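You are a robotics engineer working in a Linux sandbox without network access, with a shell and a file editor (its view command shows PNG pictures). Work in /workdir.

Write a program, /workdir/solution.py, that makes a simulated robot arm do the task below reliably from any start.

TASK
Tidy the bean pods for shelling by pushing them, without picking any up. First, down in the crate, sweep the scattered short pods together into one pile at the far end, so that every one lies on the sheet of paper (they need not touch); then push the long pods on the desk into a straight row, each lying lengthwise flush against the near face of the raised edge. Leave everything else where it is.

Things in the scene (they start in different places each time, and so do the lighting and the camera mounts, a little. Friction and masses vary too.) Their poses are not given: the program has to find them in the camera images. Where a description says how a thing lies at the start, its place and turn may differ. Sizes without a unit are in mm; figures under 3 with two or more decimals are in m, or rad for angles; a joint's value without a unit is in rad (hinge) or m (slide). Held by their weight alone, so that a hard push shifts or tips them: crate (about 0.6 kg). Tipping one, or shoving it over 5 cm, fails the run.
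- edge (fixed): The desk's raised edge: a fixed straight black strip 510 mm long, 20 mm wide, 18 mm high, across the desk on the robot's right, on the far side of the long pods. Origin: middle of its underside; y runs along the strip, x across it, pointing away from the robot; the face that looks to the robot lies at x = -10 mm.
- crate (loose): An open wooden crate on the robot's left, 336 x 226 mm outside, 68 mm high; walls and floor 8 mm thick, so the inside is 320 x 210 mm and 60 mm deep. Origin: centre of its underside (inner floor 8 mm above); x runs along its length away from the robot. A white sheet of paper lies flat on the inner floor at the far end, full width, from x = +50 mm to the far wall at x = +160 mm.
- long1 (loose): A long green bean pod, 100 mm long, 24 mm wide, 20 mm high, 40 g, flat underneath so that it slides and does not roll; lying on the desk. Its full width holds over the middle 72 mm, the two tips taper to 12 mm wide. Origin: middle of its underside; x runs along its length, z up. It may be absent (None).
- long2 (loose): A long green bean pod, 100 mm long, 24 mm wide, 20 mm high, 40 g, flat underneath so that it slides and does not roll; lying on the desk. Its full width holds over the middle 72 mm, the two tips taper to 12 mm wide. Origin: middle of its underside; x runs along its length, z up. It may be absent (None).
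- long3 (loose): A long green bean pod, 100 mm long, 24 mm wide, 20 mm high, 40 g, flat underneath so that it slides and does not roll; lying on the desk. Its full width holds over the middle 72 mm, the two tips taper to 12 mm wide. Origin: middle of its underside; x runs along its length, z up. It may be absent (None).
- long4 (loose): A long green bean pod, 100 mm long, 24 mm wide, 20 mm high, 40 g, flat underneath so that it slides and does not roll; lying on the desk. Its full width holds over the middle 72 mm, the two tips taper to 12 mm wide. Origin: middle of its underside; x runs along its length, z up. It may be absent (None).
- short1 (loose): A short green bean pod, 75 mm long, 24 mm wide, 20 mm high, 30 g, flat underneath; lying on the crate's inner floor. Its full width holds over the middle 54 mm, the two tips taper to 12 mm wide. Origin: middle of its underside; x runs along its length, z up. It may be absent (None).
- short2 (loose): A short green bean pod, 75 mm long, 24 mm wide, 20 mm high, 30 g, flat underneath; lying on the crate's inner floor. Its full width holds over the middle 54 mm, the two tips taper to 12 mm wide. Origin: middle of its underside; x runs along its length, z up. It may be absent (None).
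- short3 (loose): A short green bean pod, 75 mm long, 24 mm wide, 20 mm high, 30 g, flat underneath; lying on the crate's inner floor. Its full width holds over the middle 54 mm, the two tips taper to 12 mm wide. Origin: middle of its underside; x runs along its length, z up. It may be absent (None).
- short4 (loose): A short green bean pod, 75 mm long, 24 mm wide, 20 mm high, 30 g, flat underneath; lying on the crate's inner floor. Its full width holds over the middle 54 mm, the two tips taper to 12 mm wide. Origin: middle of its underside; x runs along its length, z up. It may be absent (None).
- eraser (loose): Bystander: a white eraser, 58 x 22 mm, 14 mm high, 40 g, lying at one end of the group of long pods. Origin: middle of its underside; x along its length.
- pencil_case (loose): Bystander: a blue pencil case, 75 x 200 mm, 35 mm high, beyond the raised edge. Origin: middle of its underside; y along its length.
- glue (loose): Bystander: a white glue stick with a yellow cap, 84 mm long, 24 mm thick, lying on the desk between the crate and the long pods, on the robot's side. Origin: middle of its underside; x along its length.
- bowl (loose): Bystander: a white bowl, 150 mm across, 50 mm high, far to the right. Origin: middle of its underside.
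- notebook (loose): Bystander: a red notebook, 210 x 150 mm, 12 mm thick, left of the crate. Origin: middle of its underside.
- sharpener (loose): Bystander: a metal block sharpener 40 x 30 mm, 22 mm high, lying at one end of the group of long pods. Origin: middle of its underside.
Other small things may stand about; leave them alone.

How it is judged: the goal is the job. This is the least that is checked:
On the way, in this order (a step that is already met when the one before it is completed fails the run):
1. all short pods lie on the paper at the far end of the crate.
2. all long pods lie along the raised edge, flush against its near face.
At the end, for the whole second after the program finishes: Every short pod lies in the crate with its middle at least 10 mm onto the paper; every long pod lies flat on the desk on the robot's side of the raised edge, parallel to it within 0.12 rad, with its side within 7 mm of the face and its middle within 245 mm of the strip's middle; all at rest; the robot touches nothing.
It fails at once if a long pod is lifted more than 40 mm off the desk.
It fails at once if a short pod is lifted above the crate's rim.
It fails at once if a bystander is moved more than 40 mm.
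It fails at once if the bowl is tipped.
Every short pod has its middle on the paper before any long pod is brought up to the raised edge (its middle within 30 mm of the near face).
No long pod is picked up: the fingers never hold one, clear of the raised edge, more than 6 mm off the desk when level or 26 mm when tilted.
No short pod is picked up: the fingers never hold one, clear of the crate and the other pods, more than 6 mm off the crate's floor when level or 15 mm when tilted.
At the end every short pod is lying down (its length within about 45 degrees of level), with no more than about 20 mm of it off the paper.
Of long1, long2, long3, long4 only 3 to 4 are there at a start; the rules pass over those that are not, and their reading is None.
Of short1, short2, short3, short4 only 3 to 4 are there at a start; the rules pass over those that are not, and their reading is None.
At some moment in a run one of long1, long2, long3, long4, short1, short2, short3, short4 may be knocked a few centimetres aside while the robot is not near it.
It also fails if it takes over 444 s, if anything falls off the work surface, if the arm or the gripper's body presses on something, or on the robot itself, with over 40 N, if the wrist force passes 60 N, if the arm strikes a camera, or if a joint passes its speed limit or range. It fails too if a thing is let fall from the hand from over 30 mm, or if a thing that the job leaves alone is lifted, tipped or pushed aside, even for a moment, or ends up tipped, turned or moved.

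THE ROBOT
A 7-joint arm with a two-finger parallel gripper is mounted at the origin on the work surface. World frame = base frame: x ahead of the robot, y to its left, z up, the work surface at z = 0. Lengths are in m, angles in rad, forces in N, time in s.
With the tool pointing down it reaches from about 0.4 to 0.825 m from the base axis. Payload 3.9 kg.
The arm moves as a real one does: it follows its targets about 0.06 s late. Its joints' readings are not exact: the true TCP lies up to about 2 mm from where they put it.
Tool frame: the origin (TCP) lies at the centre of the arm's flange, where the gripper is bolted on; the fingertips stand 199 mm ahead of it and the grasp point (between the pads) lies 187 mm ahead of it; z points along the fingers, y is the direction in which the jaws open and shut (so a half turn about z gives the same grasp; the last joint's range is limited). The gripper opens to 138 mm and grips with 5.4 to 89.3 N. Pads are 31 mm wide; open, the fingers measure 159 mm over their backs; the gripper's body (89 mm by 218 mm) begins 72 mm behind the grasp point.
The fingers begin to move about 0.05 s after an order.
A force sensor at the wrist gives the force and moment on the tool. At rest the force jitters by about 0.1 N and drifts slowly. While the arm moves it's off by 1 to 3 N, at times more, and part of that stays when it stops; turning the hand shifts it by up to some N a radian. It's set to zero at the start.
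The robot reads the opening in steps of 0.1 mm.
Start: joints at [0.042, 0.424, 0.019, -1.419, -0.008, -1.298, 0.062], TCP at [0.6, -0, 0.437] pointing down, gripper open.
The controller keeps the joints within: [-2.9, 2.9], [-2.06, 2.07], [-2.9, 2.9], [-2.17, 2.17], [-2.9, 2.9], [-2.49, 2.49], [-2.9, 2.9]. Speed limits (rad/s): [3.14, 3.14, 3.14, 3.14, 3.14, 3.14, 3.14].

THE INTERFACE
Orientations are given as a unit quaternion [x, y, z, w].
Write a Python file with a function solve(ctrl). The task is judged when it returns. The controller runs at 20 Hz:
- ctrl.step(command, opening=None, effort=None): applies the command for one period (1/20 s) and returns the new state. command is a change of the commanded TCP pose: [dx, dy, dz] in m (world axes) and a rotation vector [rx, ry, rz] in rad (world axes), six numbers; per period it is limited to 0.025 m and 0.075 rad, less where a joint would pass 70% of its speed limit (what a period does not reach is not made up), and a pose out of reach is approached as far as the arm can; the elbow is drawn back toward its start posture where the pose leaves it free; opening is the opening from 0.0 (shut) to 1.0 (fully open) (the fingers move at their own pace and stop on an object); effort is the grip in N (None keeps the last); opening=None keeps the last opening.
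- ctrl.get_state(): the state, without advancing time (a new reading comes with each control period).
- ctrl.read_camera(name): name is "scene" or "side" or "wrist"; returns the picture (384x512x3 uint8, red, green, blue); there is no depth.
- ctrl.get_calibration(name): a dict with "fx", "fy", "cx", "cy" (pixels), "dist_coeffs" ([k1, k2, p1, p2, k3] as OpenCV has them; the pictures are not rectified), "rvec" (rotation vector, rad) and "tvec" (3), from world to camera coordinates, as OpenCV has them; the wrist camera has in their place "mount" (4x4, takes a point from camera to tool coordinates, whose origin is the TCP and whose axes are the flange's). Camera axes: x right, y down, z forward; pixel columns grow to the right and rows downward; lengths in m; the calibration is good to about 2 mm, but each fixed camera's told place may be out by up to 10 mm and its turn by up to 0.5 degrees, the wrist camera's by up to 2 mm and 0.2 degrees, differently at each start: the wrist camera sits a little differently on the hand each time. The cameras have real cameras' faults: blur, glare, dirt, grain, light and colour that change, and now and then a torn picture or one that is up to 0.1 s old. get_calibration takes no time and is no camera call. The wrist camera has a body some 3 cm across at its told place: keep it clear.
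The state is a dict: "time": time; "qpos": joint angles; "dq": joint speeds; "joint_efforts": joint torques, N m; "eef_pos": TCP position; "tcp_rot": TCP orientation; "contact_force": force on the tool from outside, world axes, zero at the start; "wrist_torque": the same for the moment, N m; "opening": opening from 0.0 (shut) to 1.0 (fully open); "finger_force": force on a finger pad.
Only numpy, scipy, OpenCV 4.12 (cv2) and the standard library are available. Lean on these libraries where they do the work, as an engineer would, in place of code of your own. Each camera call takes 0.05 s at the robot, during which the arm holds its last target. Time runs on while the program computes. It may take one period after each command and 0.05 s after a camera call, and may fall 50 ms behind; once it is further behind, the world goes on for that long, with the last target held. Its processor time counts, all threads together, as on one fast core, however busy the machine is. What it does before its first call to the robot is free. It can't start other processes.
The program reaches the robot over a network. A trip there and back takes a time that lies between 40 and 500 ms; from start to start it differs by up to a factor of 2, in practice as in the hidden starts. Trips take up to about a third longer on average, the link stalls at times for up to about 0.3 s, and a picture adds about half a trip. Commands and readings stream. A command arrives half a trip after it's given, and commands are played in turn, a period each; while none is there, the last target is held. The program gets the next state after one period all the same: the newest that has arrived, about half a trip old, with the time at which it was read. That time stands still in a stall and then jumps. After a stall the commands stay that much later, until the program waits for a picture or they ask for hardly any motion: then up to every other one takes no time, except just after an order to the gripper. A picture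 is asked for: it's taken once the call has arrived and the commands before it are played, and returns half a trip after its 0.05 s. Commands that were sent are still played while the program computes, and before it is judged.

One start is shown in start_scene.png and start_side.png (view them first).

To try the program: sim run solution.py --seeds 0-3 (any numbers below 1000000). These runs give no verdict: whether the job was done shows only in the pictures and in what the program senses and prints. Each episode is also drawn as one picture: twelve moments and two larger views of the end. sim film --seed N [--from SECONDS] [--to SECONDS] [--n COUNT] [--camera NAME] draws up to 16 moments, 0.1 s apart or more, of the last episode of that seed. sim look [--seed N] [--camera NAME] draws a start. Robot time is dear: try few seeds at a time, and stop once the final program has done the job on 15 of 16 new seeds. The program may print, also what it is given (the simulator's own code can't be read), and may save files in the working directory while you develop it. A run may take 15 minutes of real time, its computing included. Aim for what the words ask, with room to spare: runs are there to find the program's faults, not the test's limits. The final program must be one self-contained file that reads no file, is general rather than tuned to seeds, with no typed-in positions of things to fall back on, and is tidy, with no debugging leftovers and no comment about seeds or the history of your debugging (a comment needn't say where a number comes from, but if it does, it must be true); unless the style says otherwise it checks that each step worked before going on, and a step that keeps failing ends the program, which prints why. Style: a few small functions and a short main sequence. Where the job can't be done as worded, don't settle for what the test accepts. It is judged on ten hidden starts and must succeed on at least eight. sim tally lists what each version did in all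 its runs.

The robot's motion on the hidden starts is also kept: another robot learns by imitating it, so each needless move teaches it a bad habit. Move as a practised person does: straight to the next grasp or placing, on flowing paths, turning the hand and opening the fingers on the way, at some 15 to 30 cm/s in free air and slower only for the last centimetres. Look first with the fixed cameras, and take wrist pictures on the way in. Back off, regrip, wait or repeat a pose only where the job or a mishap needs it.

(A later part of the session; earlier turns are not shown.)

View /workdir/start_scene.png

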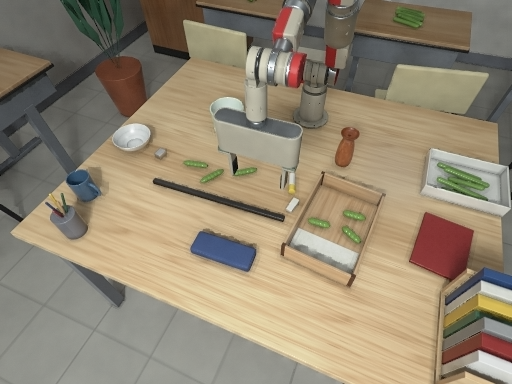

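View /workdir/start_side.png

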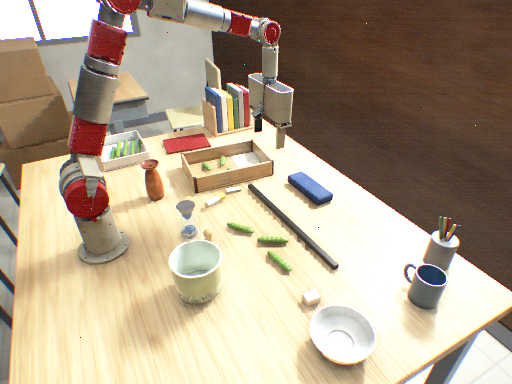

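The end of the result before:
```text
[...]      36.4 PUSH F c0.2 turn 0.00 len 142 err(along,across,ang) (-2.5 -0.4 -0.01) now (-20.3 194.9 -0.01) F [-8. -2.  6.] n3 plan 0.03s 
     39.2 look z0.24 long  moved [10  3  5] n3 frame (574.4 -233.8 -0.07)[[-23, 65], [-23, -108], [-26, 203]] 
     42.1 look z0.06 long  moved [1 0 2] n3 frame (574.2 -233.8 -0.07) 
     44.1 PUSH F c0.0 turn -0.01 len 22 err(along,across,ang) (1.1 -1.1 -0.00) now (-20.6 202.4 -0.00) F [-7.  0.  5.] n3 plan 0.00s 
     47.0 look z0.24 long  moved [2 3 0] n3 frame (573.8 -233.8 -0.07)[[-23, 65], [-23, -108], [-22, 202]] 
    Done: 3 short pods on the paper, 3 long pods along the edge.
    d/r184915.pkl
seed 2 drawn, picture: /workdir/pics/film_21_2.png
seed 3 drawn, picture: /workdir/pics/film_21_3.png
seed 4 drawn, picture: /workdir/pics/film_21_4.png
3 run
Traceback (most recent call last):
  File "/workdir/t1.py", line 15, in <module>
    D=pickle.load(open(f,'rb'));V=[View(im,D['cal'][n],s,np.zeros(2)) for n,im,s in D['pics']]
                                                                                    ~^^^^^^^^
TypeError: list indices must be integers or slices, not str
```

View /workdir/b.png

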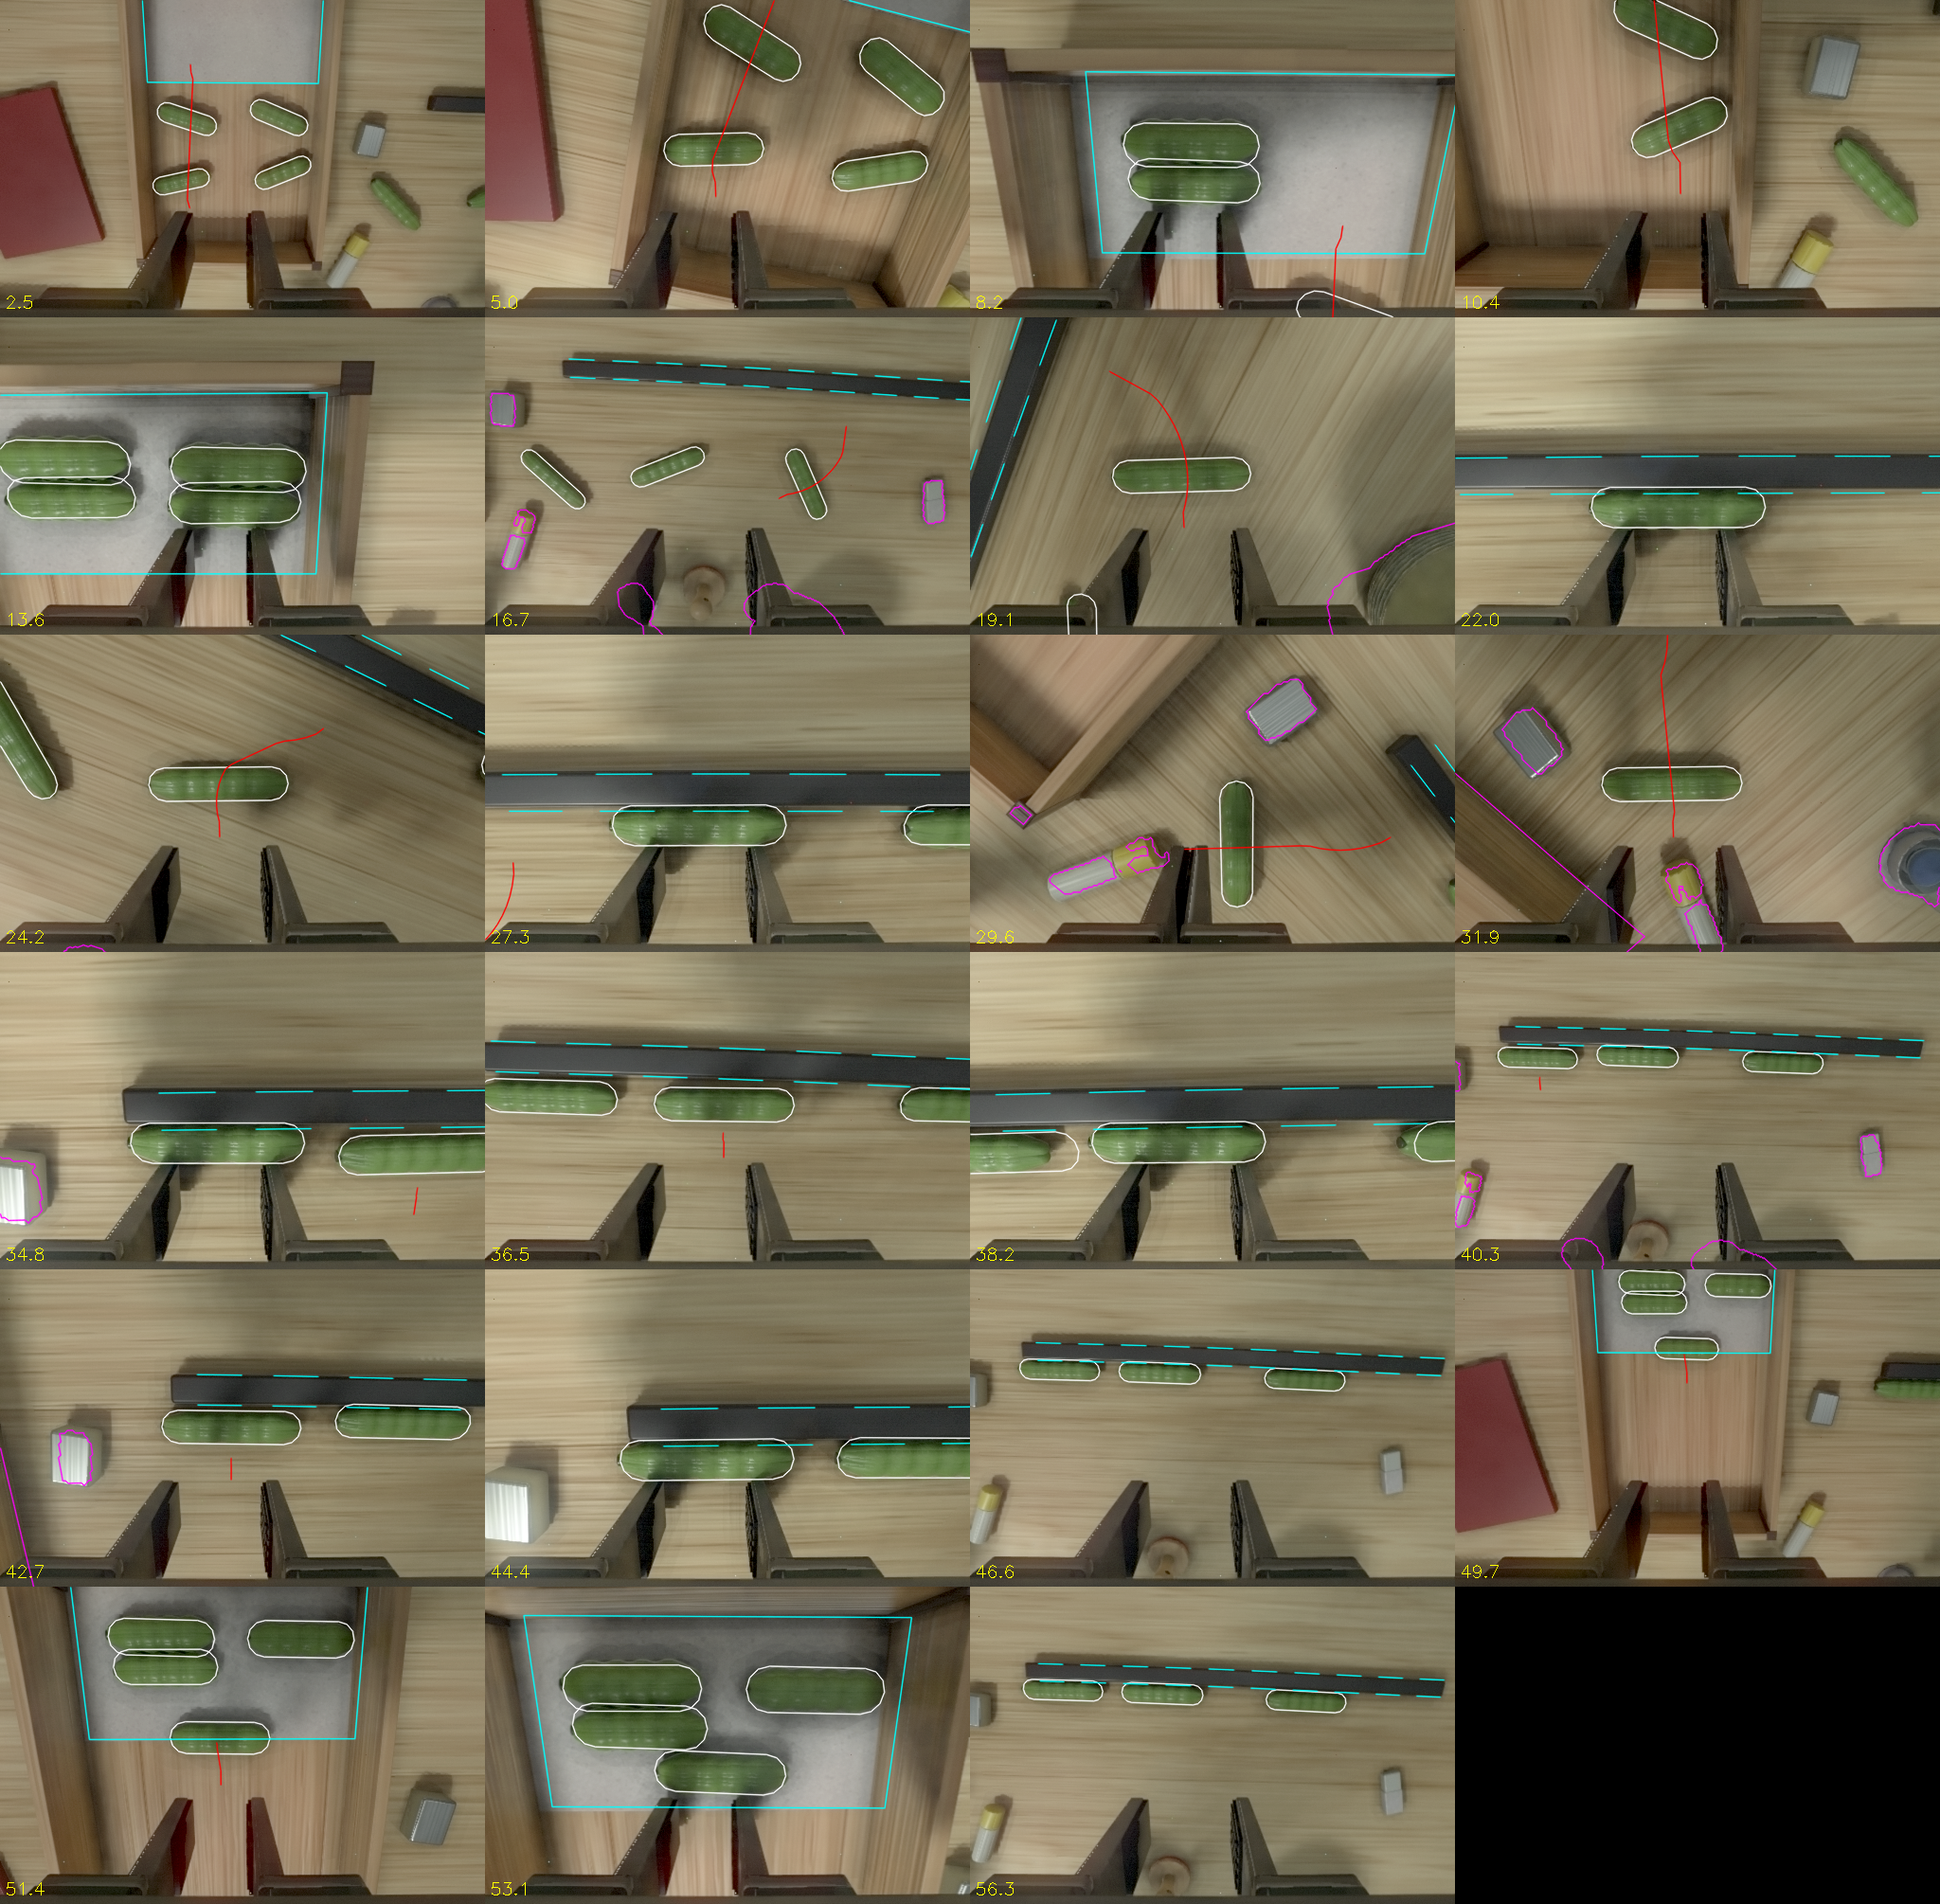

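```bash
cd /workdir; mv d/prof.pkl d/xprof.pkl; python3 show.py d/r230520.pkl a.png 24;python3 show.py d/r229859.pkl b.png 24; cat > seg.py <<'E'
import pickle,numpy as np,sys
from scipy.spatial.transform import Rotation as R
np.set_printoptions(suppress=True,precision=1,linewidth=200)
D=pickle.load(open(sys.argv[1],'rb'))
def rv(s):return (R.from_quat(s['tcp_rot'])*R.from_quat([1,0,0,0]).inv()).as_euler('zyx')
P=np.array([.6,0,.4372-.199,0])
for c,s in D['log']:
    P=P+[*c[:3],c[5]];tip=s['eef_pos']+R.from_quat(s['tcp_rot']).apply([0,0,.199])
    if float(sys.argv[2])<s['time']<float(sys.argv[3]):print('%.2f'%s['time'],P*1e3,tip*1e3,rv(s)*1e3,s['contact_force'])
E
python3 seg.py d/r184915.pkl 35.7 37.6;echo; python3 seg.py d/r229859.pkl 42.4 43.6
```

View /workdir/a.png

View /workdir/b.png

```text
35.73 [543.  -33.4   8.6 -69.6] [536.5 -38.8   8.2] [-92.4   4.3  -0.9] [-2.2 -0.6  1.4]
35.77 [543.1 -33.5   8.6 -69.2] [536.8 -38.7   8.2] [-85.3   6.6  -1.4] [-4.1 -1.5  3.6]
35.83 [543.1 -33.5   8.6 -69. ] [537.  -38.5   8.2] [-80.1   8.3  -2.2] [-6.2 -2.5  5.2]
35.88 [543.1 -33.5   8.6 -69. ] [537.1 -38.5   8.2] [-76.8   9.7  -3.1] [-7.  -2.9  4.7]
35.92 [543.1 -33.5   8.6 -69. ] [537.1 -38.4   8.1] [-76.7  10.6  -3.2] [-7.5 -2.4  5.5]
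36.45 [543.1 -33.5   8.6 -69. ] [537.1 -38.4   8.1] [-76.7  11.6  -2.8] [-8.  -2.   6.1]
36.50 [543.1 -33.5   8.6 -69. ] [537.1 -38.4   8.1] [-76.7  11.6  -2.8] [-8.  -2.1  6.2]
36.55 [542.9 -33.4   8.6 -69. ] [537.1 -38.4   8.1] [-76.7  11.6  -2.8] [-8.  -2.   6.1]
36.60 [542.6 -33.3   8.6 -69. ] [537.1 -38.4   8.1] [-76.7  11.6  -2.8] [-8.  -2.   6.2]
36.65 [541.9 -33.1   8.6 -69. ] [537.1 -38.4   8.1] [-76.7  11.6  -2.8] [-8.  -2.   6.2]
36.70 [540.9 -32.8   8.6 -69. ] [537.1 -38.4   8.1] [-76.7  11.6  -2.8] [-8.  -2.   6.1]
36.75 [539.6 -32.4   8.9 -69. ] [537.1 -38.4   8.1] [-76.7  11.6  -2.8] [-8.1 -2.1  6.1]
36.80 [538.1 -31.9  10.4 -69. ] [537.1 -38.4   8.1] [-76.7  11.6  -2.8] [-8.  -2.1  6.2]
36.85 [536.9 -31.5  14.  -69. ] [537.1 -38.4   8.1] [-76.6  11.6  -2.9] [-8.  -1.8  6. ]
36.90 [536.1 -31.2  20.5 -69. ] [537.1 -38.4   8.1] [-76.7  11.7  -3.1] [-8.1 -2.   6.3]
36.95 [535.6 -31.3  29.5 -68.9] [537.1 -38.4   8.1] [-76.7  11.7  -3.1] [-8.2 -2.1  6.3]
37.00 [535.5 -32.   40.2 -68.6] [537.1 -38.4   8.1] [-76.7  11.7  -3.1] [-8.1 -2.1  6.2]
37.05 [535.3 -34.3  51.4 -67.7] [537.1 -38.4   8.1] [-76.8  11.5  -3.2] [-7.6 -2.   6.6]
37.10 [535.1 -38.8  62.1 -66. ] [537.1 -37.9   8.3] [-76.4   9.7  -2.7] [-3.1 -2.3 -2.5]
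37.15 [534.8 -45.4  72.3 -63.5] [537.3 -35.   10.4] [-76.5   8.   -0.3] [-1.8  1.4 -4.3]
37.20 [534.4 -53.8  81.9 -60.3] [536.9 -32.9  16.3] [-76.4   6.2   0.4] [-0.1  0.7 -3.4]
37.25 [534.  -63.1  91.4 -56.8] [536.4 -31.3  24.9] [-73.1   2.7   0.6] [-0.4 -0.2 -1.5]
37.30 [533.5 -72.6 100.9 -53.1] [535.3 -29.7  34.9] [-69.3   4.    1.2] [-1.  -0.4 -2. ]
37.35 [533.  -82.2 110.4 -49.5] [534.5 -28.3  46.2] [-63.4   5.8   2.7] [-0.4  2.6 -0.4]
37.40 [532.6 -91.8 120.  -45.8] [534.4 -31.3  57.3] [-59.9   5.8   3.7] [1.  3.8 0.6]
37.45 [ 532.1 -101.4  129.5  -42.2] [534.4 -38.8  67.8] [-57.4   5.    2.4] [-0.   0.7  0.4]
37.50 [ 531.7 -111.   139.   -38.5] [534.3 -46.5  77.6] [-53.6   4.7   2.8] [0.4 0.2 0.4]
37.55 [ 531.2 -120.6  148.6  -34.9] [534.  -55.2  87. ] [-49.9   4.8   3.2] [ 0.4  0.5 -0.5]

42.48 [ 493.2   -2.9    8.6 1569.9] [485.6  -7.9   7.3] [1564.6   15.    -4. ] [-8.2 -1.8  3.8]
42.52 [ 493.2   -2.9    8.6 1569.9] [485.6  -7.9   7.3] [1564.6   15.    -4. ] [-8.1 -1.8  3.8]
42.58 [ 493.    -2.9    8.6 1569.9] [485.6  -7.9   7.3] [1564.6   15.    -4. ] [-8.2 -1.7  3.6]
42.63 [ 492.6   -2.8    8.6 1569.9] [485.6  -7.9   7.3] [1564.6   15.    -4. ] [-8.1 -1.8  3.8]
42.67 [ 492.    -2.8    8.6 1569.9] [485.6  -7.9   7.3] [1564.6   15.    -4. ] [-8.1 -1.7  3.9]
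42.73 [ 490.9   -2.7    8.6 1569.9] [485.6  -7.9   7.3] [1564.6   15.    -4. ] [-8.2 -1.8  3.8]
42.78 [ 489.5   -2.5    9.  1569.9] [485.6  -7.9   7.3] [1564.6   14.9   -4. ] [-7.9 -1.7  3.5]
42.83 [ 488.    -2.4   10.5 1569.9] [485.6  -7.9   7.3] [1564.6   14.7   -4. ] [-7.3 -1.8  2.4]
42.88 [ 486.7   -2.3   14.1 1569.9] [485.6  -7.9   7.3] [1564.6   14.6   -4. ] [-7.2 -1.8  2.9]
42.92 [ 485.8   -2.2   20.6 1569.9] [485.6  -7.9   7.3] [1564.5   14.5   -4. ] [-7.  -1.8  2.6]
42.98 [ 485.4   -2.3   29.7 1569. ] [485.6  -7.9   7.3] [1564.    14.1   -4.1] [-6.3 -2.   1. ]
43.02 [ 485.3   -2.9   40.2 1563.7] [485.6  -7.8   7.3] [1563.7   13.8   -4. ] [-5.7 -2.   0.1]
43.08 [ 485.2   -4.7   50.7 1548.8] [485.6  -7.4   7.4] [1564.    13.5   -3.8] [-5.3 -1.6 -0.2]
43.12 [ 485.2   -8.2   60.3 1520.4] [485.6  -6.7   7.4] [1564.7   13.2   -3.3] [-4.6 -1.6 -0.2]
43.17 [ 485.1  -13.4   68.6 1478. ] [485.6  -5.3   7.8] [1565.3   12.4   -2. ] [-4.1 -1.8 -1.8]
43.23 [ 485.  -20.   76. 1425.] [485.7  -2.8  10.8] [1565.3    9.8    0.3] [-3.9 -1.8 -3.3]
43.28 [ 484.8  -27.2   83.  1366.3] [485.4  -0.4  18.2] [1567.8    6.2    1.4] [ 0.2  0.6 -2. ]
43.33 [ 484.7  -34.6   89.9 1306.1] [484.6   0.8  27.3] [1569.1    4.8    1.3] [-0.3 -0.3 -1.5]
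43.38 [ 484.6  -42.1   96.8 1245.6] [483.8   1.6  36. ] [1568.1    5.9    1.1] [-1.9 -0.5 -1.2]
43.42 [ 484.5  -49.5  103.8 1185. ] [483.9   2.3  46.8] [1558.1    4.7    2.1] [-1.6  2.7  0.5]
43.48 [ 484.3  -57.   110.7 1124.3] [485.1  -0.7  56.8] [1536.7    1.6    2.4] [-0.4  2.   0.7]
43.53 [ 484.2  -64.5  117.7 1063.7] [486.4  -7.5  66.8] [1488.7   -2.6    1.3] [ 0.7  0.8 -1.2]
43.58 [ 484.1  -71.9  124.6 1003. ] [486.9 -13.4  74.2] [1436.8   -4.1    1.4] [1.3 0.4 0.5]
```

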